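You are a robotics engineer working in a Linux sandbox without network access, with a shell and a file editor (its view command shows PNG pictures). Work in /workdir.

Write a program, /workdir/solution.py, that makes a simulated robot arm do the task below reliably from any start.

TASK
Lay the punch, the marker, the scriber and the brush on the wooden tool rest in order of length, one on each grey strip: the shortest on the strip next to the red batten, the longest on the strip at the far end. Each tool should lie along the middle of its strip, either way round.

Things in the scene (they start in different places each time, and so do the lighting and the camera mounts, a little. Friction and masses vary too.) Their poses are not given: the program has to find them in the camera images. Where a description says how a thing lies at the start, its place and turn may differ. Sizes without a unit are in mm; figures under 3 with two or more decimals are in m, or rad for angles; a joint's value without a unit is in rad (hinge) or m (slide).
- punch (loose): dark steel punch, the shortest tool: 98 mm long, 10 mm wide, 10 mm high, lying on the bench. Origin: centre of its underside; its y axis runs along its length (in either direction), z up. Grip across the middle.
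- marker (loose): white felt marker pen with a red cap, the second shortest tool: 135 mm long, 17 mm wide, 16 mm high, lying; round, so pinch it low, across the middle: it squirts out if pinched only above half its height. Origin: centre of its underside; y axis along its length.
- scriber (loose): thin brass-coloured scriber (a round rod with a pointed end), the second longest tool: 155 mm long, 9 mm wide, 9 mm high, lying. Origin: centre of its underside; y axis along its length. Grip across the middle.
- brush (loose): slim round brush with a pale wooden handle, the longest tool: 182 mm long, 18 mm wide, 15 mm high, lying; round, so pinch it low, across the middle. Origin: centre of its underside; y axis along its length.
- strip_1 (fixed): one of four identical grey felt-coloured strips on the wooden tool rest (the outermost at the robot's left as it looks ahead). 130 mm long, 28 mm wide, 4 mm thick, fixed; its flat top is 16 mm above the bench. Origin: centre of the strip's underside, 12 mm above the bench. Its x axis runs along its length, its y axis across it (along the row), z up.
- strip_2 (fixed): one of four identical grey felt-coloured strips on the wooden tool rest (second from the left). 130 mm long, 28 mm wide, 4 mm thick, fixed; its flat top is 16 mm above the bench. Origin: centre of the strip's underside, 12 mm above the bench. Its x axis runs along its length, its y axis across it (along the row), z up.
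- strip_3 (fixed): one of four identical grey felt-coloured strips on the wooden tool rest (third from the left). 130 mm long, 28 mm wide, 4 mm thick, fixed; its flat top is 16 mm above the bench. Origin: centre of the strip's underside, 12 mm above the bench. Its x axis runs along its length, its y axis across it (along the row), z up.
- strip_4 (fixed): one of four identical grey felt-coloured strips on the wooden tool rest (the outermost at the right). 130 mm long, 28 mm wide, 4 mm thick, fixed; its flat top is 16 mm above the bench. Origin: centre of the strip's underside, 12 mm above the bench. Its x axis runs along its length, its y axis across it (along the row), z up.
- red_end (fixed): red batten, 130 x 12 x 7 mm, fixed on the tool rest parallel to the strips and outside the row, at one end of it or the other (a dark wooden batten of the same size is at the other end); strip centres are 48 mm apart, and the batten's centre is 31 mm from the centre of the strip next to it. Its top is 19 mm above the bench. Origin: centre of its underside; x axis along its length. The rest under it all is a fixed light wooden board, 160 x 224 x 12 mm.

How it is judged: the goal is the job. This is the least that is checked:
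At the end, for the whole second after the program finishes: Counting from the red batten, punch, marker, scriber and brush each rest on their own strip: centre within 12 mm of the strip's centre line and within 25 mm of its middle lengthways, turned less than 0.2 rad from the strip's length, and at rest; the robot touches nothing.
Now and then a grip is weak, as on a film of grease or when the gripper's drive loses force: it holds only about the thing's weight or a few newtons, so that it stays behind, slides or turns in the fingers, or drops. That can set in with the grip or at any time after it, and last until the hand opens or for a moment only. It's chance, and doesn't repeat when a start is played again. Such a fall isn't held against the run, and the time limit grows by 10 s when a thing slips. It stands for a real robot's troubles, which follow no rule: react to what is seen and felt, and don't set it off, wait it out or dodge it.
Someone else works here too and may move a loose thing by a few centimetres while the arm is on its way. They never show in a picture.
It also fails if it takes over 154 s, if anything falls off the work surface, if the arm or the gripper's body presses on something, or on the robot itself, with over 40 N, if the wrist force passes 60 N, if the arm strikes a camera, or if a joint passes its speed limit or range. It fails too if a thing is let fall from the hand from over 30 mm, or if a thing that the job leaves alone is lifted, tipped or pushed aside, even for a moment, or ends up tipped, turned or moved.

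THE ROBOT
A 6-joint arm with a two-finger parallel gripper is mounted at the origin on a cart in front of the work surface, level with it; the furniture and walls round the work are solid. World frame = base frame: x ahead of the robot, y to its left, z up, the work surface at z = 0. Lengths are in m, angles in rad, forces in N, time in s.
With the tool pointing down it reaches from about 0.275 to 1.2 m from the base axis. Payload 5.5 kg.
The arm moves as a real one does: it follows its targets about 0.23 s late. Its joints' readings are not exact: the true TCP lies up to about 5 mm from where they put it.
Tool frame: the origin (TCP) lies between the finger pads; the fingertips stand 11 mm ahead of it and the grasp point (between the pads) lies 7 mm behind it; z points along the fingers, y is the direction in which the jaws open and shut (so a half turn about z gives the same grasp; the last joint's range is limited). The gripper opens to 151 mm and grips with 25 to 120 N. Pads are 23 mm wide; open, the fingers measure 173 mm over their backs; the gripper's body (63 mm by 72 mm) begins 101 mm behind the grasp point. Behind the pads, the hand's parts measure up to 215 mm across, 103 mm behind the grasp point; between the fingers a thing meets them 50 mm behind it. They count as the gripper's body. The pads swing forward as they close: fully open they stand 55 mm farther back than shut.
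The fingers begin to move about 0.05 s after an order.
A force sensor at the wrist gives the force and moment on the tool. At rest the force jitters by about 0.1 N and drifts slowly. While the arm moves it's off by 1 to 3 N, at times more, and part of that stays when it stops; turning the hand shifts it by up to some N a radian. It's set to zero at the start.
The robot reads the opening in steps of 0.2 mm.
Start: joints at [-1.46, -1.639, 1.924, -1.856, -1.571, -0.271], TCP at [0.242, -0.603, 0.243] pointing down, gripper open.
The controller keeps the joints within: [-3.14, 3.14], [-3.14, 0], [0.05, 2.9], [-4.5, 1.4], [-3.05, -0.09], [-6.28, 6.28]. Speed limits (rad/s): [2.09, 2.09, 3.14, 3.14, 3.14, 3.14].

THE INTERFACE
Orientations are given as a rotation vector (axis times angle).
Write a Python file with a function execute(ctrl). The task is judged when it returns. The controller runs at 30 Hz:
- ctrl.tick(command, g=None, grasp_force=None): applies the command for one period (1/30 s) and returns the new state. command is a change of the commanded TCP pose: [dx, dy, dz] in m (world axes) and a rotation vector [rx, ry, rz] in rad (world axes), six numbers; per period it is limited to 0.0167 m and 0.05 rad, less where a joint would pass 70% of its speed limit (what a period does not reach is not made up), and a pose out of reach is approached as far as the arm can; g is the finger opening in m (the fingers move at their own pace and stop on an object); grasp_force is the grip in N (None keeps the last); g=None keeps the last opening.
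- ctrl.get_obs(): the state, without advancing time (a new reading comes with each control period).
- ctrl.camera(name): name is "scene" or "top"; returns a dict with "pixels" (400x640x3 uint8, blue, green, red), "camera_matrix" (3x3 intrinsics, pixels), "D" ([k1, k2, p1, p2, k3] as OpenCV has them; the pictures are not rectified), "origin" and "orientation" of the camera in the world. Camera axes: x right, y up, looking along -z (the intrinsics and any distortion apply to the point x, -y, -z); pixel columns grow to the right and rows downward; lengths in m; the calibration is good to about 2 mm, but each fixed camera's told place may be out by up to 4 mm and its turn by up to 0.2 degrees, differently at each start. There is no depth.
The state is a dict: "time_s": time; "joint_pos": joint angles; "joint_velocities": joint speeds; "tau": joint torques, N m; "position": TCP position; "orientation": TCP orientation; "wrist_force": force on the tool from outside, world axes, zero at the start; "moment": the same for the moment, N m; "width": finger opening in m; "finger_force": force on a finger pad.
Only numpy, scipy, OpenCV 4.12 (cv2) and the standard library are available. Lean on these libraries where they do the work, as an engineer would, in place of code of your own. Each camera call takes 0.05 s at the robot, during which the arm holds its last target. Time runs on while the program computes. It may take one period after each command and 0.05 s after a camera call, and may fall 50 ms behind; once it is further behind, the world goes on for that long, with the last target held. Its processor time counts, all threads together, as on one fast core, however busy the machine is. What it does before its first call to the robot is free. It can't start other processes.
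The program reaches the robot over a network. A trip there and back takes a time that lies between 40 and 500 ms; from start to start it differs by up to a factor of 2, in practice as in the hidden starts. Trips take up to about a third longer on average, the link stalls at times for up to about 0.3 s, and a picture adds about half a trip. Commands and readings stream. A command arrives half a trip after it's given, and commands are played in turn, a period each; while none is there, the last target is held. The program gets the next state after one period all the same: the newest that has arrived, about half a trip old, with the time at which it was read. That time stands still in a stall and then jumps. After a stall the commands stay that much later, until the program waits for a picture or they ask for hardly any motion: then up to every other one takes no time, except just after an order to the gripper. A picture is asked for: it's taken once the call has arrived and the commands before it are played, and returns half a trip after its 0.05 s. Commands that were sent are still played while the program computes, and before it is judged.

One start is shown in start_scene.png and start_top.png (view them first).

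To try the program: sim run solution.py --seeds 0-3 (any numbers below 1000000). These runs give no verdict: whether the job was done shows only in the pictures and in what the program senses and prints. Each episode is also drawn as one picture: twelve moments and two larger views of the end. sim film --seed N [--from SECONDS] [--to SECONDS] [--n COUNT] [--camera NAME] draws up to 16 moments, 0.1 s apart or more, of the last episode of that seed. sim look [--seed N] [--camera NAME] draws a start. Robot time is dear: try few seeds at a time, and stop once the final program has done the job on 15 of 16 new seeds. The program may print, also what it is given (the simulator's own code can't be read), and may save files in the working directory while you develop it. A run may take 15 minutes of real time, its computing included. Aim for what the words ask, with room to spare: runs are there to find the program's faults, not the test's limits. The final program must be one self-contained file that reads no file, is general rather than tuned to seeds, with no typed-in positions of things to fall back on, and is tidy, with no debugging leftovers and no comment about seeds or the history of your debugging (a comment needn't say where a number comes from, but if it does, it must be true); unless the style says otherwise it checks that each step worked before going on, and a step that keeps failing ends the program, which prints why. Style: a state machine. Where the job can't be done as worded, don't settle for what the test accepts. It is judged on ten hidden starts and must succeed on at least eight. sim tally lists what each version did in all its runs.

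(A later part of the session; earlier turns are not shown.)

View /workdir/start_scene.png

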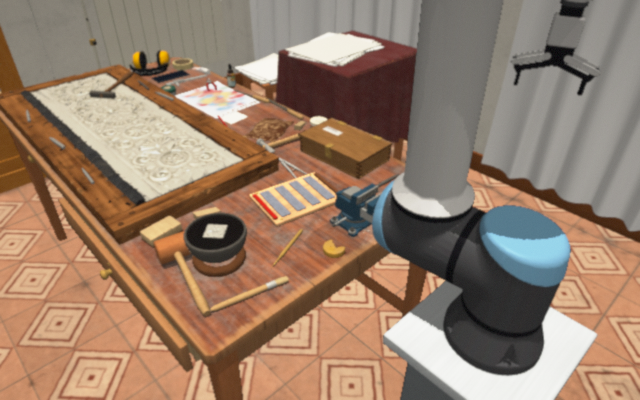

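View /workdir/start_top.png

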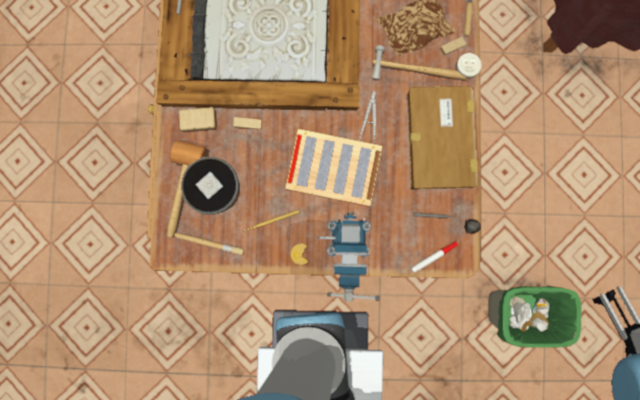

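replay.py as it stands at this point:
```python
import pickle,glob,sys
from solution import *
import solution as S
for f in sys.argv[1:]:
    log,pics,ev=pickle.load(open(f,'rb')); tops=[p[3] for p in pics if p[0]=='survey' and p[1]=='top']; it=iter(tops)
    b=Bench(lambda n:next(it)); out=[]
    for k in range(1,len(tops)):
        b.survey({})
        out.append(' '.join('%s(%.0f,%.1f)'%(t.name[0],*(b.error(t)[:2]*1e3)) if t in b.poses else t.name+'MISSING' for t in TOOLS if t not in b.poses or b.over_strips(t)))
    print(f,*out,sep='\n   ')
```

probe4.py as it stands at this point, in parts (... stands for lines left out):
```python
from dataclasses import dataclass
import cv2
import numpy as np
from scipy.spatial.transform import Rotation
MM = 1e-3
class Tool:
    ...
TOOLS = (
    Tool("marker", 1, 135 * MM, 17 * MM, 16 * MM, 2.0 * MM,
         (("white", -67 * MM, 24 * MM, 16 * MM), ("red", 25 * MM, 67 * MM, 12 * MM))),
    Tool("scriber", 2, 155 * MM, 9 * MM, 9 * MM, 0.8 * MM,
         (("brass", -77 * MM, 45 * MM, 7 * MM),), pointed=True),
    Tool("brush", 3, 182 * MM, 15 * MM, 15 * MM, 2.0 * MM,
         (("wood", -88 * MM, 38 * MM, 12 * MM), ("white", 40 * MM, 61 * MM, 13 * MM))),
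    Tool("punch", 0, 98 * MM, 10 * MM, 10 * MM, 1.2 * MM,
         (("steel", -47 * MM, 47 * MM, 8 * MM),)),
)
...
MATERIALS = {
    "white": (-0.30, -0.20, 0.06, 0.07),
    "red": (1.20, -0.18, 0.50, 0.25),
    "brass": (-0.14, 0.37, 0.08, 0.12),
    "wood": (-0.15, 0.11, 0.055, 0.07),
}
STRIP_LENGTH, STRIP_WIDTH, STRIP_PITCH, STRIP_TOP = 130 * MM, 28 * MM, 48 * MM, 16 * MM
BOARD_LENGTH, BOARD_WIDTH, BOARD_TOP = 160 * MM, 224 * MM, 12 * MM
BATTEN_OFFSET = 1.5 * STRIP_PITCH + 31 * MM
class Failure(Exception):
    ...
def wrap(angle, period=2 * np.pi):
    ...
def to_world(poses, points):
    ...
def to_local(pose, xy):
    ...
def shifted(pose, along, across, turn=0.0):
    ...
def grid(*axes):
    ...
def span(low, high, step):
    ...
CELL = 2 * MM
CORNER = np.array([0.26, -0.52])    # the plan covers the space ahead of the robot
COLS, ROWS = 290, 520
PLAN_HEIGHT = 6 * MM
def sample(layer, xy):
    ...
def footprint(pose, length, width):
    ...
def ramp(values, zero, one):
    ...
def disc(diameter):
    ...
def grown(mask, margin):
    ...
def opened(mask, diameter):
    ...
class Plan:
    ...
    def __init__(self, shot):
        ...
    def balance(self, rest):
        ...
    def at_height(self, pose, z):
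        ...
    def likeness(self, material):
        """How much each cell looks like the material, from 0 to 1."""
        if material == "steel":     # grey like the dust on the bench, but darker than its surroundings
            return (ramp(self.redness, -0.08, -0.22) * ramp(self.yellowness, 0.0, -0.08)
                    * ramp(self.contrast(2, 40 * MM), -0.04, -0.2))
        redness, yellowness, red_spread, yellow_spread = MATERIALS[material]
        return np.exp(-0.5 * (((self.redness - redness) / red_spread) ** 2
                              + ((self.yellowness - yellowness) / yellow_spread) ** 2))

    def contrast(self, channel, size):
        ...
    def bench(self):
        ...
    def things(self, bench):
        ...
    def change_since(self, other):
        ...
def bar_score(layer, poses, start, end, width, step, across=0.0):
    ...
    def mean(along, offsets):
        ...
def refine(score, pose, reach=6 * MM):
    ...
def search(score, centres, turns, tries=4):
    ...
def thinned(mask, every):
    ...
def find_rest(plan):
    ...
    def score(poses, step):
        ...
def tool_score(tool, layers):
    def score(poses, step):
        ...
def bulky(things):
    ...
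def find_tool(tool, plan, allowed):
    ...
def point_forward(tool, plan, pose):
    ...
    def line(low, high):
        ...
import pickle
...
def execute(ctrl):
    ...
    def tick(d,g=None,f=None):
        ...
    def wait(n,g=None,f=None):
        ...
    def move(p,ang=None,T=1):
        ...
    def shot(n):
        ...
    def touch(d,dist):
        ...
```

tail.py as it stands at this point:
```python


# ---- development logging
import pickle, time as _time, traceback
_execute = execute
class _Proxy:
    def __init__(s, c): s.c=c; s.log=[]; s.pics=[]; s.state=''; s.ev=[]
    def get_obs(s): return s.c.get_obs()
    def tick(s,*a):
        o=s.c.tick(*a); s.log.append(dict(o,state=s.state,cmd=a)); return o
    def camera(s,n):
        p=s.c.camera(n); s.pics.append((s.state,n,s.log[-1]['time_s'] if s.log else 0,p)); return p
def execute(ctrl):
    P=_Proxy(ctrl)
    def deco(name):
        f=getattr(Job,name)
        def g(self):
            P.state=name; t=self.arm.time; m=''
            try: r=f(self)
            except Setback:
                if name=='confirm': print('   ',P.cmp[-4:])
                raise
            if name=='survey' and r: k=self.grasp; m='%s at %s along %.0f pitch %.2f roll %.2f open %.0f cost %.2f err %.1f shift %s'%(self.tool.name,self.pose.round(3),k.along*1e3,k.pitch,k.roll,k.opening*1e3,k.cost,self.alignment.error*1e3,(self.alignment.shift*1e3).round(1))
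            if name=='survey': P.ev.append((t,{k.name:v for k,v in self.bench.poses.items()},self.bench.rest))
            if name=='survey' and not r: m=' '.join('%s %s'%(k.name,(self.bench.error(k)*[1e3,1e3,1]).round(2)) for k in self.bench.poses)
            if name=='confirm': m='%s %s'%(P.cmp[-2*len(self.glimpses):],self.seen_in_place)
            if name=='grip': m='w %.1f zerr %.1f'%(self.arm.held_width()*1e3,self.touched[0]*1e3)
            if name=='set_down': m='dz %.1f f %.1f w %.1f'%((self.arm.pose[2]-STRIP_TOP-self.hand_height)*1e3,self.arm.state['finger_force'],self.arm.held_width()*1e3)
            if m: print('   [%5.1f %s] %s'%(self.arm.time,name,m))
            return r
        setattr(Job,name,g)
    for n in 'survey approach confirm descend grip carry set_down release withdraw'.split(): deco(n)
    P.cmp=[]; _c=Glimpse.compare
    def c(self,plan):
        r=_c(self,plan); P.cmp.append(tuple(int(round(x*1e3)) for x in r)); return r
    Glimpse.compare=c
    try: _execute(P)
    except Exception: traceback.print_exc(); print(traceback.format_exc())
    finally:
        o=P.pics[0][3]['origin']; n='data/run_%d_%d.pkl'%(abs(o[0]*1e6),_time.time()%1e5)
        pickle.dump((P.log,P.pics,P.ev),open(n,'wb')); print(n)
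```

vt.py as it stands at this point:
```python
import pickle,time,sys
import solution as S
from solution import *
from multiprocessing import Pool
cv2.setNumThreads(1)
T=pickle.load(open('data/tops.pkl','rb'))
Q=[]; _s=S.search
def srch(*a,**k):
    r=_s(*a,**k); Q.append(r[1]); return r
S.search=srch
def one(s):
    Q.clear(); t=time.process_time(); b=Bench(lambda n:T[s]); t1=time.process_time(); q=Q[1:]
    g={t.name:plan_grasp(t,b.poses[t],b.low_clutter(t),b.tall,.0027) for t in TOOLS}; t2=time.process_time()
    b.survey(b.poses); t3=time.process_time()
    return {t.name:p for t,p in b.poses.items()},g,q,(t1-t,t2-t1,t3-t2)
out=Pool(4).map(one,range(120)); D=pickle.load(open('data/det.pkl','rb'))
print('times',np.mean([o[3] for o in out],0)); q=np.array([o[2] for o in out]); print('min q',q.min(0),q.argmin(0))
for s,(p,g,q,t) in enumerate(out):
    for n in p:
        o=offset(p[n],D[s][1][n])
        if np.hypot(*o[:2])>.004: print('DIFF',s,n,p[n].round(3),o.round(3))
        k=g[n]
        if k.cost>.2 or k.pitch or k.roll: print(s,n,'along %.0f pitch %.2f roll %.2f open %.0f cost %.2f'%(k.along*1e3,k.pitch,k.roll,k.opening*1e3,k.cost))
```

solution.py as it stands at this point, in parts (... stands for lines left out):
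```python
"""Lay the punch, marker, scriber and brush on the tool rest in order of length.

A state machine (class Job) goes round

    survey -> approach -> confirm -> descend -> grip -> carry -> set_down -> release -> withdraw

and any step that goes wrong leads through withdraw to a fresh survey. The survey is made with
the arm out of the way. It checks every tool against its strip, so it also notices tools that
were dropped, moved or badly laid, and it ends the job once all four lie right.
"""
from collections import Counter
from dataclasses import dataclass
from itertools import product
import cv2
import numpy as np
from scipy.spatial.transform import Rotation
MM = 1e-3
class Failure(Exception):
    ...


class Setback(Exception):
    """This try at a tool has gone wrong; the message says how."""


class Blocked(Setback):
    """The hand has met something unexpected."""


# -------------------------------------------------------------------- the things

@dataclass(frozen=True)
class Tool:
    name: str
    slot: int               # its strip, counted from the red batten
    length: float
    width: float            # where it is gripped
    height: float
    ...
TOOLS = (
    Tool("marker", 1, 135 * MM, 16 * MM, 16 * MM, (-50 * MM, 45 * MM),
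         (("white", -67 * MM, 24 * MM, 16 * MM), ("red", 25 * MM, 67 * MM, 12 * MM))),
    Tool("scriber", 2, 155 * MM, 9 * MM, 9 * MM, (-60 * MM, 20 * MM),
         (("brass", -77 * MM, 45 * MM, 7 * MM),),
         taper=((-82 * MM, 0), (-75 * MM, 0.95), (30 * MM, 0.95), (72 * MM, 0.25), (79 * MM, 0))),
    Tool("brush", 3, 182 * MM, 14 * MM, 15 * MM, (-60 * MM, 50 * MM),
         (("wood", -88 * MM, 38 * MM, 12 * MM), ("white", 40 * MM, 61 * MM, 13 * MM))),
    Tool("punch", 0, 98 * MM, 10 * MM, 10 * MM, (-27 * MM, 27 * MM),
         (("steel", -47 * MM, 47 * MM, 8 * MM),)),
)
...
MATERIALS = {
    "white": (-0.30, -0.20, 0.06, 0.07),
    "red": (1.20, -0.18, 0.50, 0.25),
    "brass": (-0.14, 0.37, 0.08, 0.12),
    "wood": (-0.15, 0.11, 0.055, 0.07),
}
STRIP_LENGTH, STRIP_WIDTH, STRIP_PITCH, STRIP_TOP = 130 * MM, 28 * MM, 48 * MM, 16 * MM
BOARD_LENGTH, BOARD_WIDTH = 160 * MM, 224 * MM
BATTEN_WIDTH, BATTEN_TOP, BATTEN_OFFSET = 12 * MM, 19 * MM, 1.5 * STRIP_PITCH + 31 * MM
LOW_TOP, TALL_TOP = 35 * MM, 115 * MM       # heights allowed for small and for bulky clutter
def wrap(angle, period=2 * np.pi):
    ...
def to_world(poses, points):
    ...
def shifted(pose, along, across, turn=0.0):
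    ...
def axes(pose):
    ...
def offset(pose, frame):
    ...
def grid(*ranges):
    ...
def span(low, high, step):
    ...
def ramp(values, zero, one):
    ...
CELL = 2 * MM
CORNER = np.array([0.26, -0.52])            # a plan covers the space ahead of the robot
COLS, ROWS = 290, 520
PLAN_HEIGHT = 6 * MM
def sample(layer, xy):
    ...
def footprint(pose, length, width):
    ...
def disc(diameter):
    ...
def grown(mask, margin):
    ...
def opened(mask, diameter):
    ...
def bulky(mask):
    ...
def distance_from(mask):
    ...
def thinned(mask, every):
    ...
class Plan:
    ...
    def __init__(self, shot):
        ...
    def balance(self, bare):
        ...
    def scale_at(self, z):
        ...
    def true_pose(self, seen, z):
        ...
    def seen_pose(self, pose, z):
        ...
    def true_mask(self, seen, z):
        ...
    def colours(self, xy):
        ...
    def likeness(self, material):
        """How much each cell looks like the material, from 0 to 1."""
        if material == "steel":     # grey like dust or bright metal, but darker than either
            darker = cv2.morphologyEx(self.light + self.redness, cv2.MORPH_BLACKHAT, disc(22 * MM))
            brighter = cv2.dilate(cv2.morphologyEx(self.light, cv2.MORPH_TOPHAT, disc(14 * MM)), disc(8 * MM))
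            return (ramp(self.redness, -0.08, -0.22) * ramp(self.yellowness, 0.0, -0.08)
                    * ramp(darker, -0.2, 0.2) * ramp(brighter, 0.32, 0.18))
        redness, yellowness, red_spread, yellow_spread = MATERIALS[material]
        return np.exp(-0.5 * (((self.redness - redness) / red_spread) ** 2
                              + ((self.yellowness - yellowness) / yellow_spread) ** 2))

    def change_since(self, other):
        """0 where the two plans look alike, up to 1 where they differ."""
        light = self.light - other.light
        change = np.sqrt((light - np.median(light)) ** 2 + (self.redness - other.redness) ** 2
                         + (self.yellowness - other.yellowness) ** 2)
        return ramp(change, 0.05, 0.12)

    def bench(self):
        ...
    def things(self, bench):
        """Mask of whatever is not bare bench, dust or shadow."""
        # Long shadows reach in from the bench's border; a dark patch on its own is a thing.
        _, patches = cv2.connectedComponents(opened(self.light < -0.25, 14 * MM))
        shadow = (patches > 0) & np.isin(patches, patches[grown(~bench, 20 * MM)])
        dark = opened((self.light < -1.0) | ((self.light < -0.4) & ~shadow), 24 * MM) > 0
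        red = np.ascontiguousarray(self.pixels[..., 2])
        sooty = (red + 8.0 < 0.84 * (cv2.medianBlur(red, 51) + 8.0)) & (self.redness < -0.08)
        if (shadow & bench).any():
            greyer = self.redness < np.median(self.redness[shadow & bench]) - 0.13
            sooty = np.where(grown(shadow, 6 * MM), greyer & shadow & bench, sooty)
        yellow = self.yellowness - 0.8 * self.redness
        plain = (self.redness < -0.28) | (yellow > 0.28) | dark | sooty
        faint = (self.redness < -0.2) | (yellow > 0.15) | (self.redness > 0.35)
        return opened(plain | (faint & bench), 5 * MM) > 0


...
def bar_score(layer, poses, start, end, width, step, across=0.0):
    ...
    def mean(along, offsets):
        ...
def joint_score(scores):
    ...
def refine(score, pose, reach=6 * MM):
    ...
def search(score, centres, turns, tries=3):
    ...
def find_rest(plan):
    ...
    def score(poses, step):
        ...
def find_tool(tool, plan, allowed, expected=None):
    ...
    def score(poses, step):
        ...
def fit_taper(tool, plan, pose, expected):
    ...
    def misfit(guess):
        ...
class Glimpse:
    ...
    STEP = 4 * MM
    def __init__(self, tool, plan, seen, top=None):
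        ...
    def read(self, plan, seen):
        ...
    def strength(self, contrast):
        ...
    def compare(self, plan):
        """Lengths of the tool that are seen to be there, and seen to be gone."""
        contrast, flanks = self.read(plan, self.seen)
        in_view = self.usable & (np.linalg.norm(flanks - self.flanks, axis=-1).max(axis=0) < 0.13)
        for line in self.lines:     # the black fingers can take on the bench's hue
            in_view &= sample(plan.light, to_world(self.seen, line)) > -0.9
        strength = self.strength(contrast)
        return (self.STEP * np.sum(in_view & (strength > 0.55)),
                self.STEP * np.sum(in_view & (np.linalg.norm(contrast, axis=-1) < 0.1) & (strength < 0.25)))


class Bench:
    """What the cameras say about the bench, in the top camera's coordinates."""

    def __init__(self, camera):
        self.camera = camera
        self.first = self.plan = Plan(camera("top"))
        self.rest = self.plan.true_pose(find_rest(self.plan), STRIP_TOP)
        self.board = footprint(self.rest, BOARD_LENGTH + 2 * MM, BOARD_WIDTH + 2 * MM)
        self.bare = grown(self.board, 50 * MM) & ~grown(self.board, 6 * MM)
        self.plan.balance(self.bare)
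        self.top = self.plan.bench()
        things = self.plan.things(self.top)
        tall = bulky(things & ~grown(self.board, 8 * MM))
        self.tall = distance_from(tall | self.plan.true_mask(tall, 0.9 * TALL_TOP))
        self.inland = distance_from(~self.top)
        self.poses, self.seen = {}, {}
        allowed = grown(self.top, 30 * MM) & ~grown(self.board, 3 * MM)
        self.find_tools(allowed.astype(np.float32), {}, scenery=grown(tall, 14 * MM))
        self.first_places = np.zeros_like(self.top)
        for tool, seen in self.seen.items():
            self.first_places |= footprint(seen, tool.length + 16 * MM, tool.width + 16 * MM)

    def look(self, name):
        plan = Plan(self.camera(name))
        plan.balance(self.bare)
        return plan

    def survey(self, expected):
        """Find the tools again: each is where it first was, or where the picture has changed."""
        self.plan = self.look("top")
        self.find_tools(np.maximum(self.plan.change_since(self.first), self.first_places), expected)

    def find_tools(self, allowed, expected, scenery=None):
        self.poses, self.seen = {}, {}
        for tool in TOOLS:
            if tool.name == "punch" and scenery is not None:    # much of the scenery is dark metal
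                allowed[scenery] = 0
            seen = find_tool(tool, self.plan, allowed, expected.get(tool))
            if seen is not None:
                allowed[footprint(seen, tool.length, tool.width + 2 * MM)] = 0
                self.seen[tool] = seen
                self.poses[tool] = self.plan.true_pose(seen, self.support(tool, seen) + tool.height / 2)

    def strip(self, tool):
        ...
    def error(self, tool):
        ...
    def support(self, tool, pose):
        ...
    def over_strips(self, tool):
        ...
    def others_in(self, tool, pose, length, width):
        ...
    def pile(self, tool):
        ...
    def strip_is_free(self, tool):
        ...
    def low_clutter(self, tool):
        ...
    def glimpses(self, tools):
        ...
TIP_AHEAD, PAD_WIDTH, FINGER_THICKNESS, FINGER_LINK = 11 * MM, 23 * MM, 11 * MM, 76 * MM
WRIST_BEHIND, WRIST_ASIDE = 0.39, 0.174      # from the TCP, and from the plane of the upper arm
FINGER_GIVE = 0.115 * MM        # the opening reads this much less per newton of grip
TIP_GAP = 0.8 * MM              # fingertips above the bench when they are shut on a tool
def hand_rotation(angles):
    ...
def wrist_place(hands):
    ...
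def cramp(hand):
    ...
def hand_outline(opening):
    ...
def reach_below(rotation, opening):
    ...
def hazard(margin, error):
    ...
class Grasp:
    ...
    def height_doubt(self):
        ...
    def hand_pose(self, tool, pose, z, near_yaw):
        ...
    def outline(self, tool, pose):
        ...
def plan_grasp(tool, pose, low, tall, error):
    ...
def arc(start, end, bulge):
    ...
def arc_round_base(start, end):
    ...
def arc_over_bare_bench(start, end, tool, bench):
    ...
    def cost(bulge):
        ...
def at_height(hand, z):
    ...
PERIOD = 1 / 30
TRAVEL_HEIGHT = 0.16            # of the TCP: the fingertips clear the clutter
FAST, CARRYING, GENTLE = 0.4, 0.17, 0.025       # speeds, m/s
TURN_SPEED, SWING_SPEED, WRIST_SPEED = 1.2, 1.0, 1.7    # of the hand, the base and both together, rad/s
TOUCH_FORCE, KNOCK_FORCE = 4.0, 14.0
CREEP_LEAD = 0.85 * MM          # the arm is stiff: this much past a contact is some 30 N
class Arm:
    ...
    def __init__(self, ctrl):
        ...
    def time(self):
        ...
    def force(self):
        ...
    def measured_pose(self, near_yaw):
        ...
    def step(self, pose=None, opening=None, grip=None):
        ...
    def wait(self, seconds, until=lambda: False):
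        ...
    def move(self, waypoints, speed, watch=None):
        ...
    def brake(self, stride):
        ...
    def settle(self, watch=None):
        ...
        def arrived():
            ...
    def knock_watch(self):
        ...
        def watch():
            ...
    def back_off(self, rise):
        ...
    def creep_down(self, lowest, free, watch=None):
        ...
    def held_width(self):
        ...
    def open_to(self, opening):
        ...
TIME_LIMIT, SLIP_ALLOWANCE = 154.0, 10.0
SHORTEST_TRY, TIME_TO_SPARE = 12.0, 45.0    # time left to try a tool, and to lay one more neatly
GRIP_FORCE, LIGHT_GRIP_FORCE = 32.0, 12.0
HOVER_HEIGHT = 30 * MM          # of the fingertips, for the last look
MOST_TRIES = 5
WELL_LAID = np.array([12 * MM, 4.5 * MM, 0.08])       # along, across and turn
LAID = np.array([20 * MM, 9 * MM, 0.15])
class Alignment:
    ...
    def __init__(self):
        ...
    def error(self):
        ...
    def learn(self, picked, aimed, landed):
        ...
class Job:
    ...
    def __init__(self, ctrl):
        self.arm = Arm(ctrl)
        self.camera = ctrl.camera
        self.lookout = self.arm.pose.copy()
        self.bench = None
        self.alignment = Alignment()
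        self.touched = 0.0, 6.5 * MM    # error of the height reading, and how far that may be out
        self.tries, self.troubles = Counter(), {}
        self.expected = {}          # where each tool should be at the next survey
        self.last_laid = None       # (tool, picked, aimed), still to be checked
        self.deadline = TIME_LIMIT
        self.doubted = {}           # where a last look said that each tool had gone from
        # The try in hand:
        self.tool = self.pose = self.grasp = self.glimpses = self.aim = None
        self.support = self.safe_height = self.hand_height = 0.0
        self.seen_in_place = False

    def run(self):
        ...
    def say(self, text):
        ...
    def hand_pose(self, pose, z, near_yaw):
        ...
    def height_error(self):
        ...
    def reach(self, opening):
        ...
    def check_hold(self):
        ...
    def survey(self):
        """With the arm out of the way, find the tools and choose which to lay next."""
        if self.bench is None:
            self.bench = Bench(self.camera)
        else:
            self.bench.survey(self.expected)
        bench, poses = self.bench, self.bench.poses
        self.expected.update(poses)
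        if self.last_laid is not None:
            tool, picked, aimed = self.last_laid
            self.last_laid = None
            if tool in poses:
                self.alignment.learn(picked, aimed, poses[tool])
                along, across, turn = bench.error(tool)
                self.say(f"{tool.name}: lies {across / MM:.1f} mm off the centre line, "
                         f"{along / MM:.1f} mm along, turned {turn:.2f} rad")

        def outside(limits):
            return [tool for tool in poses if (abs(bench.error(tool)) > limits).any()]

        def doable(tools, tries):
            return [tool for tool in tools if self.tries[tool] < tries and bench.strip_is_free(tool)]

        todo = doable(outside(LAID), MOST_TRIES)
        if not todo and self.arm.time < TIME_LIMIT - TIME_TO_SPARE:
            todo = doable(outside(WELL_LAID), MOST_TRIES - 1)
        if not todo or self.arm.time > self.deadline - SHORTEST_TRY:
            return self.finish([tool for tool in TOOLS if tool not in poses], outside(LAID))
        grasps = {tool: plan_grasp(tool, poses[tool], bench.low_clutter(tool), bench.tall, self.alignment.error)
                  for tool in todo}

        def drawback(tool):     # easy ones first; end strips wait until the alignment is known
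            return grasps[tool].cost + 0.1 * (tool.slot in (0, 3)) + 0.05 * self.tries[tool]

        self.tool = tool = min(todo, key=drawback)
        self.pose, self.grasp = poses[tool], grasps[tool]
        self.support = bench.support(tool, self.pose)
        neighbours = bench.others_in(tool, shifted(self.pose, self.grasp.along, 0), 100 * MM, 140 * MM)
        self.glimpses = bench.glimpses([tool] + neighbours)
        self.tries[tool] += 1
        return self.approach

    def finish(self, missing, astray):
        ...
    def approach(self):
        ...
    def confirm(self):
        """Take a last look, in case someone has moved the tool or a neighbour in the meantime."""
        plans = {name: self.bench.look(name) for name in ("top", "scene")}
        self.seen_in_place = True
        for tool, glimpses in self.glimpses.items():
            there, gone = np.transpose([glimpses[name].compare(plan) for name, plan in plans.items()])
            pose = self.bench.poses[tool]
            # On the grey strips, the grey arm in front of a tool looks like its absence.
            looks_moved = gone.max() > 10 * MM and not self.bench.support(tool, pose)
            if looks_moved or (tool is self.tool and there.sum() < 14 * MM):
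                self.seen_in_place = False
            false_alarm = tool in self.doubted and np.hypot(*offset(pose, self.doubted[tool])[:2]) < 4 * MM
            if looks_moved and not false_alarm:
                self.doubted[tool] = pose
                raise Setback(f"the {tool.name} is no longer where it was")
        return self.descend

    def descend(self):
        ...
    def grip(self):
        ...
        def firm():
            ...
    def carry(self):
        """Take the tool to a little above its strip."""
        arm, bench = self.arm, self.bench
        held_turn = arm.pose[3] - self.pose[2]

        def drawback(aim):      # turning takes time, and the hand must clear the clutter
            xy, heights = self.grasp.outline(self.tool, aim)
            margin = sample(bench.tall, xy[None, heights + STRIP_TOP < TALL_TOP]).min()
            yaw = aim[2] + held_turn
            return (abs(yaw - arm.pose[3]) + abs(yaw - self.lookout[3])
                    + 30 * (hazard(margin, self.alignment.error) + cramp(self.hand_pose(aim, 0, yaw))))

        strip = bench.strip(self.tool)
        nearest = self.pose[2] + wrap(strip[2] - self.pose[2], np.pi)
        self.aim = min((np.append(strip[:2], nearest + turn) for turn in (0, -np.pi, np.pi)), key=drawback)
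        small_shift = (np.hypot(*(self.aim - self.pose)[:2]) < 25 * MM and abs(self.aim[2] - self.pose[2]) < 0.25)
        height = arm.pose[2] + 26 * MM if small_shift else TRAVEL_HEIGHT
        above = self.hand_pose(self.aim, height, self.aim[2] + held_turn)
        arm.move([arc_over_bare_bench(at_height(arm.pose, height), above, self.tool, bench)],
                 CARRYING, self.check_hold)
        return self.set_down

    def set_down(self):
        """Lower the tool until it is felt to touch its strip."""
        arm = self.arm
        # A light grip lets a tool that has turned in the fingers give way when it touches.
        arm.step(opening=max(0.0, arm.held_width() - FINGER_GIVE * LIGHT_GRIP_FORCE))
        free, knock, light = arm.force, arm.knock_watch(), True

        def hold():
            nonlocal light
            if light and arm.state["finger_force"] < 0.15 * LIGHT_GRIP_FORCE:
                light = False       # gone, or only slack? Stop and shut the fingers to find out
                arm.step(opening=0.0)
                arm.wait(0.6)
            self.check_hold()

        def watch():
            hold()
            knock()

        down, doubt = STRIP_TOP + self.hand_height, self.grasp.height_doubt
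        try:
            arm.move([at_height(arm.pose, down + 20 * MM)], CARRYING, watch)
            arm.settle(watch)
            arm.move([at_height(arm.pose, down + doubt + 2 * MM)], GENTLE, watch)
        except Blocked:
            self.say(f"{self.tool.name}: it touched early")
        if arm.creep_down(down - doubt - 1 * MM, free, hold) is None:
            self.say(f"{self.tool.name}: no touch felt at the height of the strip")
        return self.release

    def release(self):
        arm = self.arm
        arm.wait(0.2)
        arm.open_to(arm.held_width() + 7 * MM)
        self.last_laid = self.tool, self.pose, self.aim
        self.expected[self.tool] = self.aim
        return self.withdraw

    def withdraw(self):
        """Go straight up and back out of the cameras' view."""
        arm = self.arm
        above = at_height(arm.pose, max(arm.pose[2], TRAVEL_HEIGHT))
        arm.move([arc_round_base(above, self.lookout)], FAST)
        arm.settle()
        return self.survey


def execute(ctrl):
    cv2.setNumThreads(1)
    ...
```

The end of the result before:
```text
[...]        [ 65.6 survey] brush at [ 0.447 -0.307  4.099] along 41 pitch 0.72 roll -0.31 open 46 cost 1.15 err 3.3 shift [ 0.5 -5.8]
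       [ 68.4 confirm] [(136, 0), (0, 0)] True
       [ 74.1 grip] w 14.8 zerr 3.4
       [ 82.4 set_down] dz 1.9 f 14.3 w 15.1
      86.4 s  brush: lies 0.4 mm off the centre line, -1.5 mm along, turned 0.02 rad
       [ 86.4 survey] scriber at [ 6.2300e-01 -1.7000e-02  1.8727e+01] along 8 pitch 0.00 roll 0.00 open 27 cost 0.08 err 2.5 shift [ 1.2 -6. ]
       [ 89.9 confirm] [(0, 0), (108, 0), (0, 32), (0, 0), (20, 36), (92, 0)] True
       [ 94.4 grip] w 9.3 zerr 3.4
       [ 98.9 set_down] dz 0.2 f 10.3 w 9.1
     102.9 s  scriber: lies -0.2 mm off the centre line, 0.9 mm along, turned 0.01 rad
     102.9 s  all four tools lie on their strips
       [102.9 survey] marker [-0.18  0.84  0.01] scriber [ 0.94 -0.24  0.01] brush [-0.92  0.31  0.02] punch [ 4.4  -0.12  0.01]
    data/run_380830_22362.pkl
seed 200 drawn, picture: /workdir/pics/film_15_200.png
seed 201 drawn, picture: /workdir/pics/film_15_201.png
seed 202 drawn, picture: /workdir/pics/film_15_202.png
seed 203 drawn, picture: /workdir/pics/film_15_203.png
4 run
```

```bash
cd /workdir; cat > maps.py <<'E'
import sys,pickle
from solution import *
ims=[]
for f in sys.argv[1:]:
  log,pics,ev=pickle.load(open(f,'rb')); b=Bench(lambda n:pics[0][3])
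  im=cv2.resize(b.plan.pixels,None,fx=2,fy=2,interpolation=cv2.INTER_CUBIC)
  for m,c in ((b.plan.things(b.top),(0,255,0)),(b.tall<0,(255,0,0))):
    cv2.drawContours(im,cv2.findContours(cv2.resize(m.astype('u1'),None,fx=2,fy=2),cv2.RETR_LIST,cv2.CHAIN_APPROX_NONE)[0],-1,c,1)
  ims.append(im.transpose(1,0,2)[::-1,::-1][60:,40:-40])
if len(ims)%2: ims.append(ims[0]*0)
cv2.imwrite('a.png',np.vstack([np.hstack(ims[i:i+2]) for i in range(0,len(ims),2)]))
E
python3 maps.py data/run_380830_22362.pkl data/run_405602_22360.pkl data/run_411557_22336.pkl data/run_377291_22368.pkl
```

View /workdir/a.png

View /workdir/pics/film_15_203.png

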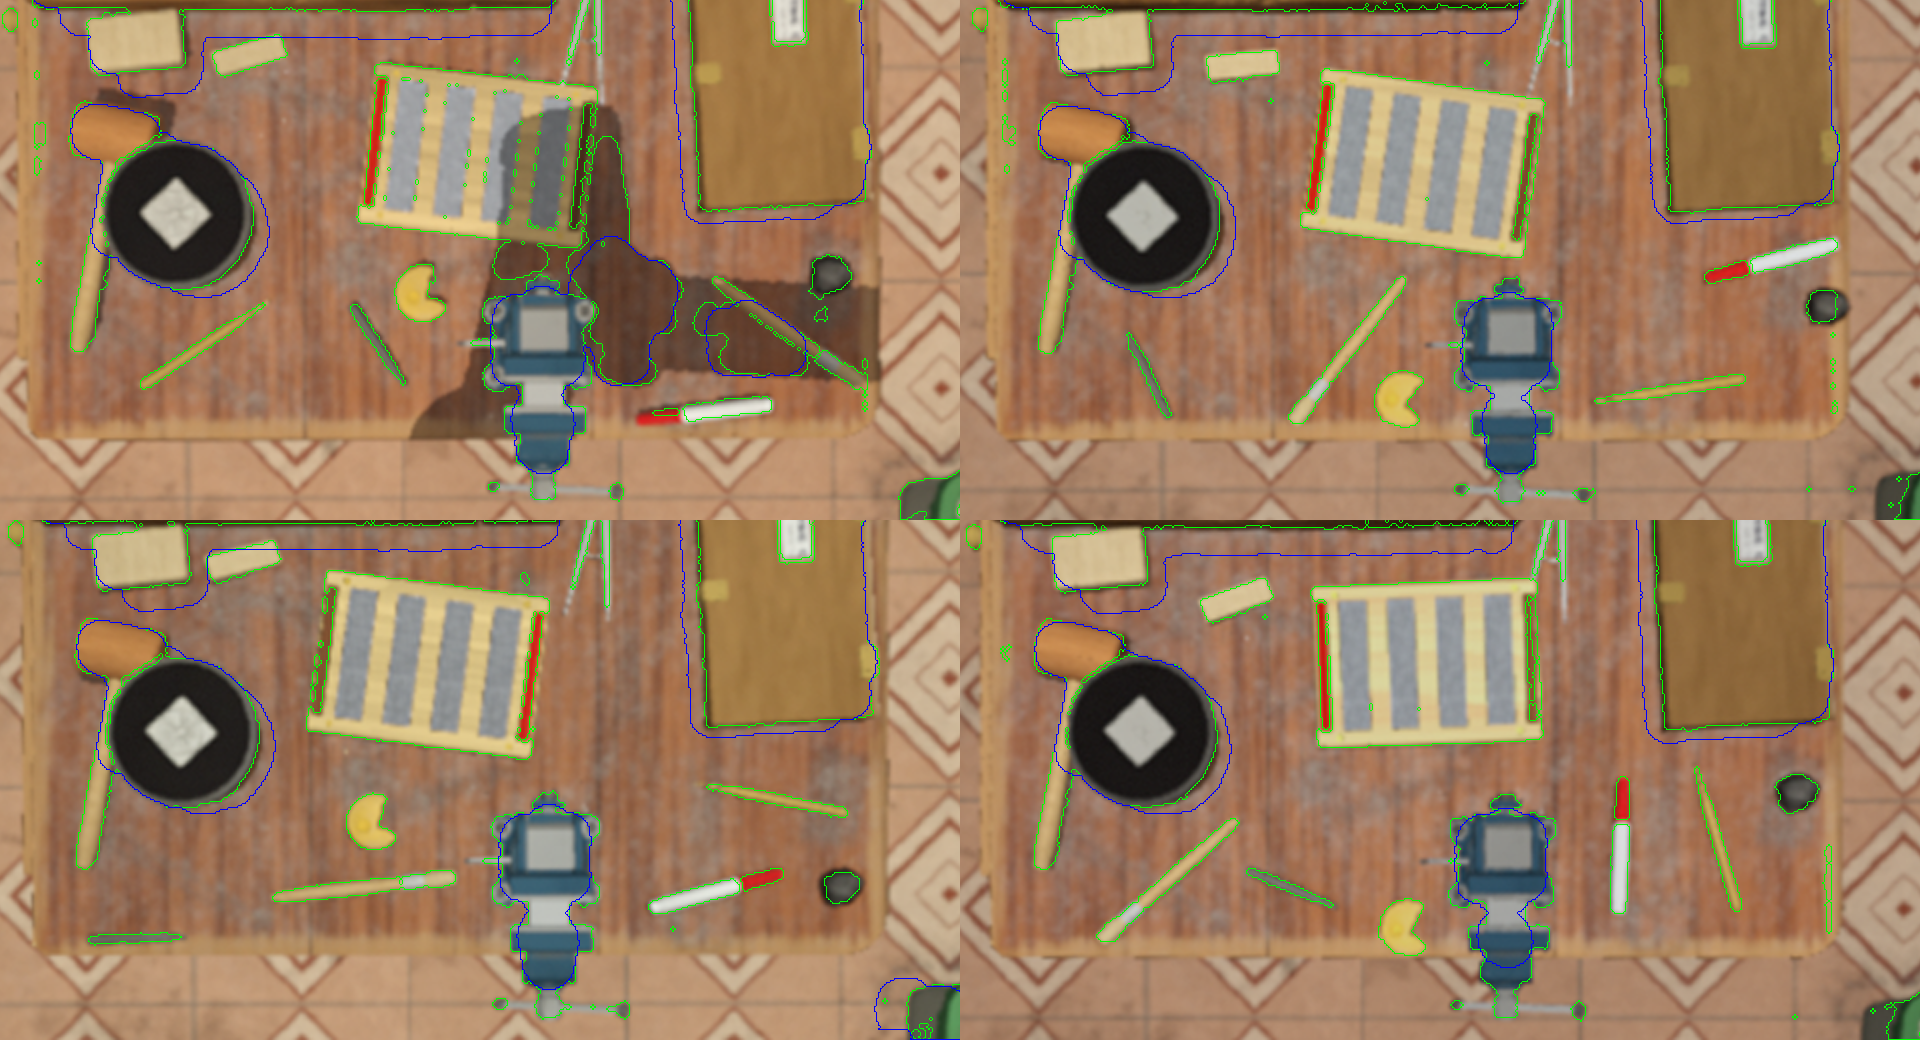

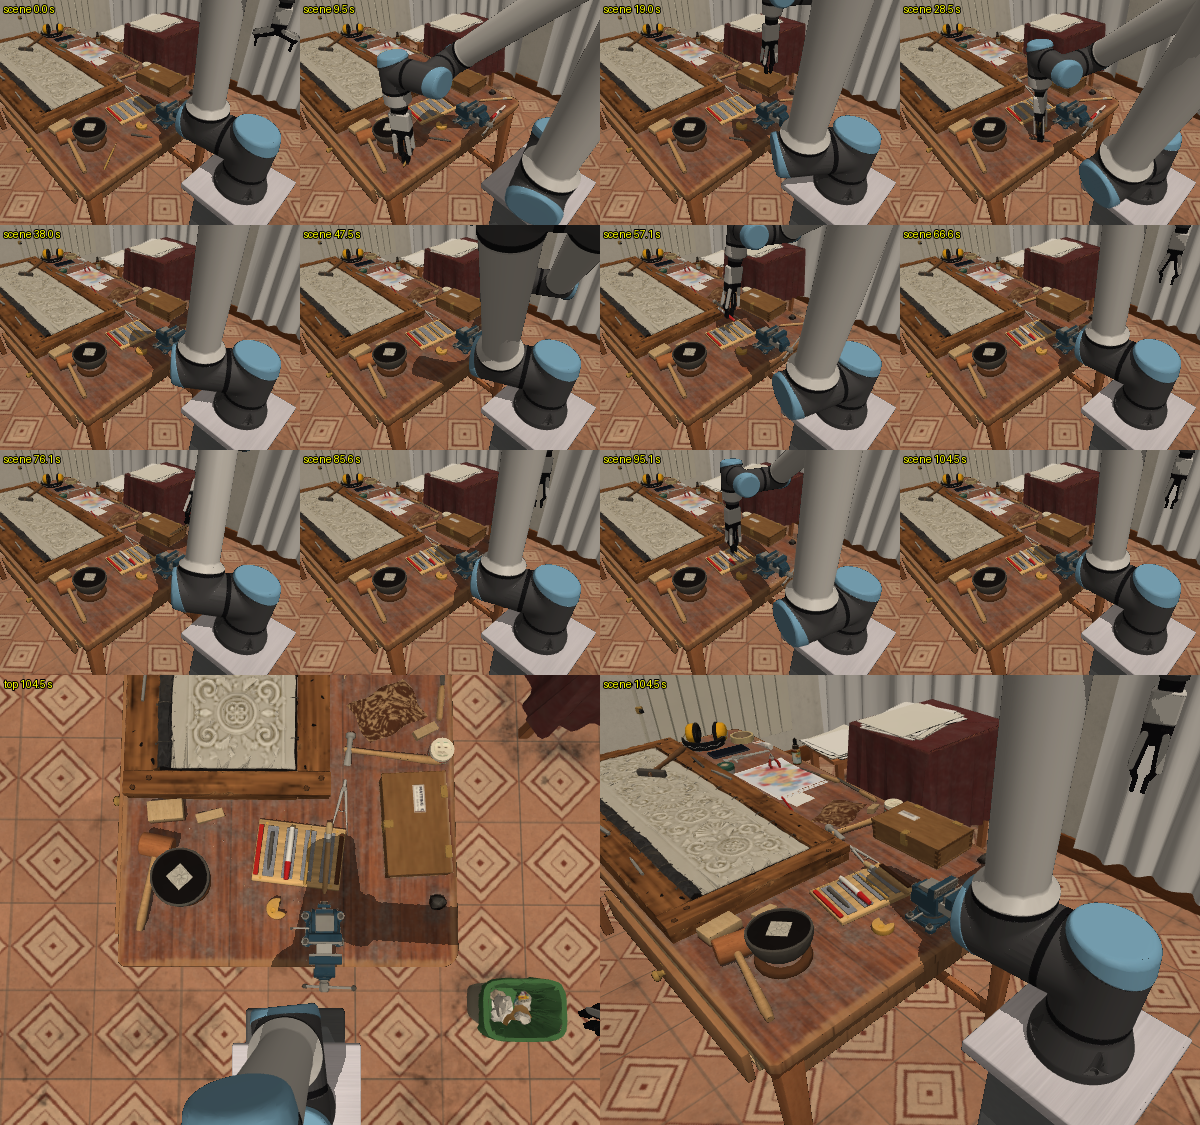

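```bash
cd /workdir; cp solution.py v3.py.bak; python3 - <<'E'
s=open('solution.py').read()
def rep(a,b):
    global s
    assert s.count(a)==1,(s.count(a),a); s=s.replace(a,b)
def between(a,b,new):
    global s
    i=s.index(a); j=s.index(b,i); s=s[:i]+new+s[j:]
rep('''    """The hand has met something unexpected."""
''','''    """The hand has met something unexpected."""


class Slack(Setback):
    """The fingers no longer feel the tool."""
''')
rep("        dark = opened((self.light < -1.0) | ((self.light < -0.4) & ~shadow), 24 * MM) > 0\n",
"""        black = (self.light < -1.0) & (cv2.blur(self.redness, (5, 5)) < -0.1)
        dark = opened(black | ((self.light < -0.4) & ~shadow), 24 * MM) > 0
""")
between('        if material == "steel"',"        redness, yellowness, red_spread",'''        if material == "steel":     # grey like the dust on the bench, but darker
            darker = cv2.morphologyEx(self.light + self.redness, cv2.MORPH_BLACKHAT, disc(22 * MM))
            return ramp(self.redness, -0.08, -0.22) * ramp(self.yellowness, 0.0, -0.08) * ramp(darker, -0.2, 0.2)
''')
rep('''    def change_since''','''    def glints(self):
        """1 on and beside thin bright things, 0 elsewhere."""
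        brighter = cv2.morphologyEx(self.light, cv2.MORPH_TOPHAT, disc(14 * MM))
        return ramp(cv2.dilate(brighter, disc(8 * MM)), 0.18, 0.32)

    def change_since''')
between("        for line in self.lines:     # the black","class Bench",'''        # The black fingers can take on the bench's hue, so nothing counts as gone where it is dark.
        lit = sample(plan.light, to_world(self.seen, np.concatenate(self.lines))).reshape(3, -1).min(axis=0) > -0.9
        strength = self.strength(contrast)
        plain = (np.linalg.norm(contrast, axis=-1) < 0.1) & (strength < 0.25)
        return self.STEP * np.sum(in_view & (strength > 0.55)), self.STEP * np.sum(in_view & lit & plain)


''')
between("        things = self.plan.things(self.top)\n","    def look(self",'''        self.inland = distance_from(~self.top)
        things = self.plan.things(self.top) & ~grown(self.board, 8 * MM)
        bulk = bulky(things)
        self.poses, self.seen = {}, {}
        allowed = grown(self.top, 30 * MM) & ~grown(self.board, 3 * MM)
        self.find_tools(allowed.astype(np.float32), {}, np.maximum(self.plan.glints(), grown(bulk, 14 * MM)))
        self.first_places = np.zeros_like(self.top)
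        for tool, seen in self.seen.items():
            self.first_places |= footprint(seen, tool.length + 16 * MM, tool.width + 16 * MM)
        tall = bulk | (things & grown(bulk, 20 * MM) & ~self.first_places)
        self.tall = distance_from(tall | self.plan.true_mask(tall, 0.85 * TALL_TOP))

''')
rep("def find_tools(self, allowed, expected, scenery=None):","def find_tools(self, allowed, expected, metal_clutter=0.0):")
rep('''            if tool.name == "punch" and scenery is not None:    # much of the scenery is dark metal
                allowed[scenery] = 0
''','''            if tool.parts[0][0] == "steel":
                allowed *= 1 - metal_clutter
''')
between("        grasps = {tool: plan_grasp","        self.tool = tool = min",'''        error, lows = self.alignment.error, {tool: bench.low_clutter(tool) for tool in todo}
        grasps = {tool: plan_grasp(tool, poses[tool], lows[tool], bench.tall, error) for tool in todo}

        def drawback(tool):
            """Tools with room round them go first; the end strips wait until the alignment is known."""
            axis = grid(span(-tool.length / 2, tool.length / 2, 8 * MM), [0])
            room = sample(lows[tool], to_world(poses[tool], axis)).min() - tool.width / 2
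            return (grasps[tool].cost + 0.3 * hazard(room, error)
                    + 0.1 * (tool.slot in (0, 3)) + 0.05 * self.tries[tool])

''')
rep("        self.seen_in_place = False\n\n    def run","        self.seen_in_place = self.light_grip = False\n\n    def run")
between("        return self.set_down\n","    def release",'''        # A light grip lets a tool that has turned in the fingers give way when it touches.
        arm.step(opening=max(0.0, arm.held_width() - FINGER_GIVE * LIGHT_GRIP_FORCE))
        self.light_grip = True
        return self.set_down

    def set_down(self):
        """Lower the tool until it is felt to touch its strip."""
        arm = self.arm
        free, knock = arm.force, arm.knock_watch()

        def hold():
            if self.light_grip and arm.state["finger_force"] < 0.15 * LIGHT_GRIP_FORCE:
                raise Slack
            self.check_hold()

        def watch():
            hold()
            knock()

        down, doubt = STRIP_TOP + self.hand_height, self.grasp.height_doubt
        try:
            arm.move([at_height(arm.pose, down + 20 * MM)], CARRYING, watch)
            arm.settle(watch)
            arm.move([at_height(arm.pose, down + doubt + 2 * MM)], GENTLE, watch)
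            if arm.creep_down(down - doubt - 1 * MM, free, hold) is None:
                self.say(f"{self.tool.name}: no touch felt at the height of the strip")
        except Slack:
            return self.retighten
        except Blocked:
            self.say(f"{self.tool.name}: it touched early")
            arm.wait(0.5)
            arm.creep_down(arm.pose[2] - 6 * MM, free)
        return self.release

    def retighten(self):
        """Stop above the strip and shut the fingers, to feel whether the tool is still there."""
        arm = self.arm
        self.say(f"{self.tool.name}: the grip has gone slack")
        arm.back_off(1 * MM)
        arm.step(opening=0.0)
        self.light_grip = False
        arm.wait(0.7)
        self.check_hold()
        return self.set_down

''')
rep('''    survey -> approach -> confirm -> descend -> grip -> carry -> set_down -> release -> withdraw

and any''','''    survey -> approach -> confirm -> descend -> grip -> carry -> set_down -> release -> withdraw

(with retighten if the grip goes slack on the way down), and any''')
open('solution.py','w').write(s)
s=open('tail.py').read()
s=s.replace("release withdraw'","release withdraw retighten'")
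open('tail.py','w').write(s)
s=open('vt.py').read()
s=s.replace("    b.survey(b.poses);","""    th=distance_from(b.plan.things(b.top)&~grown(b.board,.008)&~b.first_places)
    ends=to_world(b.strip(TOOLS[2]),[(-.091,0),(.091,0)]); e=ends[ends[:,0].argmin()]
    m=sample(th,e[None,None])[0,0]
    if m<.012: print('near end',s,round(float(m)*1e3))
    b.survey(b.poses);""")
open('vt.py','w').write(s)
E
python3 vt.py;  python3 replay.py data/run_380830_22362.pkl data/run_377291_22368.pkl; python3 maps.py data/run_380830_22362.pkl data/run_405602_22360.pkl data/run_408046_21222.pkl data/run_406195_21873.pkl
```

View /workdir/a.png

```text
near end 20 6
near end 76 4
near end 0 9
near end 71 8
near end 45 12
near end 117 10
near end 119 8
near end 32 3
times [0.48359749 0.10994108 0.09128978]
min q [0.61508298 0.57886082 0.50584263 0.39681256] [49 71 71 20]
9 scriber along -47 pitch -0.55 roll 0.16 open 27 cost 0.64
12 punch along 9 pitch 0.00 roll -0.09 open 32 cost 0.12
19 punch along 23 pitch 0.30 roll 0.00 open 42 cost 0.12
DIFF 20 punch [ 0.415 -0.346  0.824] [0.342 0.227 0.834]
23 marker along 41 pitch 0.30 roll 0.00 open 48 cost 0.19
26 scriber along 20 pitch 0.00 roll 0.08 open 31 cost 0.13
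27 scriber along -50 pitch -0.30 roll 0.08 open 27 cost 0.38
31 punch along -21 pitch 0.00 roll 0.09 open 28 cost 0.19
34 marker along -43 pitch -0.55 roll 0.00 open 30 cost 0.58
35 punch along -23 pitch -0.30 roll 0.09 open 32 cost 0.26
37 scriber along 16 pitch 0.30 roll -0.08 open 35 cost 0.14
41 scriber along 16 pitch 0.30 roll 0.08 open 23 cost 0.31
42 punch along 23 pitch 0.30 roll 0.19 open 36 cost 0.22
43 brush along 40 pitch 0.30 roll 0.16 open 40 cost 0.25
46 scriber along -53 pitch -0.55 roll -0.08 open 35 cost 0.39
46 punch along -18 pitch -0.72 roll -0.19 open 20 cost 0.94
47 scriber along -47 pitch -0.55 roll -0.16 open 27 cost 0.49
48 scriber along -56 pitch -0.30 roll -0.08 open 35 cost 0.31
50 brush along -56 pitch -0.30 roll 0.00 open 36 cost 0.34
55 brush along 7 pitch 0.00 roll 0.16 open 40 cost 0.14
66 marker along -46 pitch -0.30 roll 0.16 open 42 cost 0.29
67 marker along 35 pitch 0.30 roll 0.00 open 42 cost 0.18
72 punch along 18 pitch 0.72 roll -0.19 open 24 cost 0.66
73 punch along 23 pitch 0.30 roll -0.19 open 32 cost 0.24
74 punch along 23 pitch 0.30 roll 0.09 open 36 cost 0.15
79 scriber along 13 pitch 0.55 roll 0.00 open 31 cost 0.23
84 marker along 38 pitch 0.55 roll -0.16 open 38 cost 0.37
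90 scriber along 16 pitch 0.30 roll 0.08 open 35 cost 0.13
93 punch along 21 pitch 0.00 roll -0.19 open 32 cost 0.22
107 marker along -34 pitch -0.30 roll 0.00 open 48 cost 0.18
109 brush along 40 pitch 0.30 roll 0.16 open 46 cost 0.25
110 brush along -50 pitch -0.30 roll -0.31 open 32 cost 0.57
110 punch along 23 pitch 0.30 roll 0.00 open 36 cost 0.14
111 scriber along -38 pitch -0.30 roll 0.16 open 31 cost 0.29
118 scriber along -50 pitch -0.30 roll 0.00 open 41 cost 0.27
data/run_380830_22362.pkl
   s(3,6.2)
   s(2,6.1) p(-1,-0.2)
   m(-0,0.7) s(0,6.1) p(-1,-0.2)
   m(-0,0.7) s(2,6.0) b(-1,0.3) p(-1,-0.2)
   m(-0,0.7) s(1,-0.2) b(-1,0.3) p(-1,-0.2)
data/run_377291_22368.pkl
   s(-3,3.3)
   m(0,-0.7) s(-3,3.3)
   m(0,-0.7) s(-3,3.2) p(-5,-0.0)
   m(0,-0.7) s(-3,3.3) p(-5,-0.0)
   m(0,-0.4) s(-3,3.3) b(1,0.6) p(-1,0.3)
```

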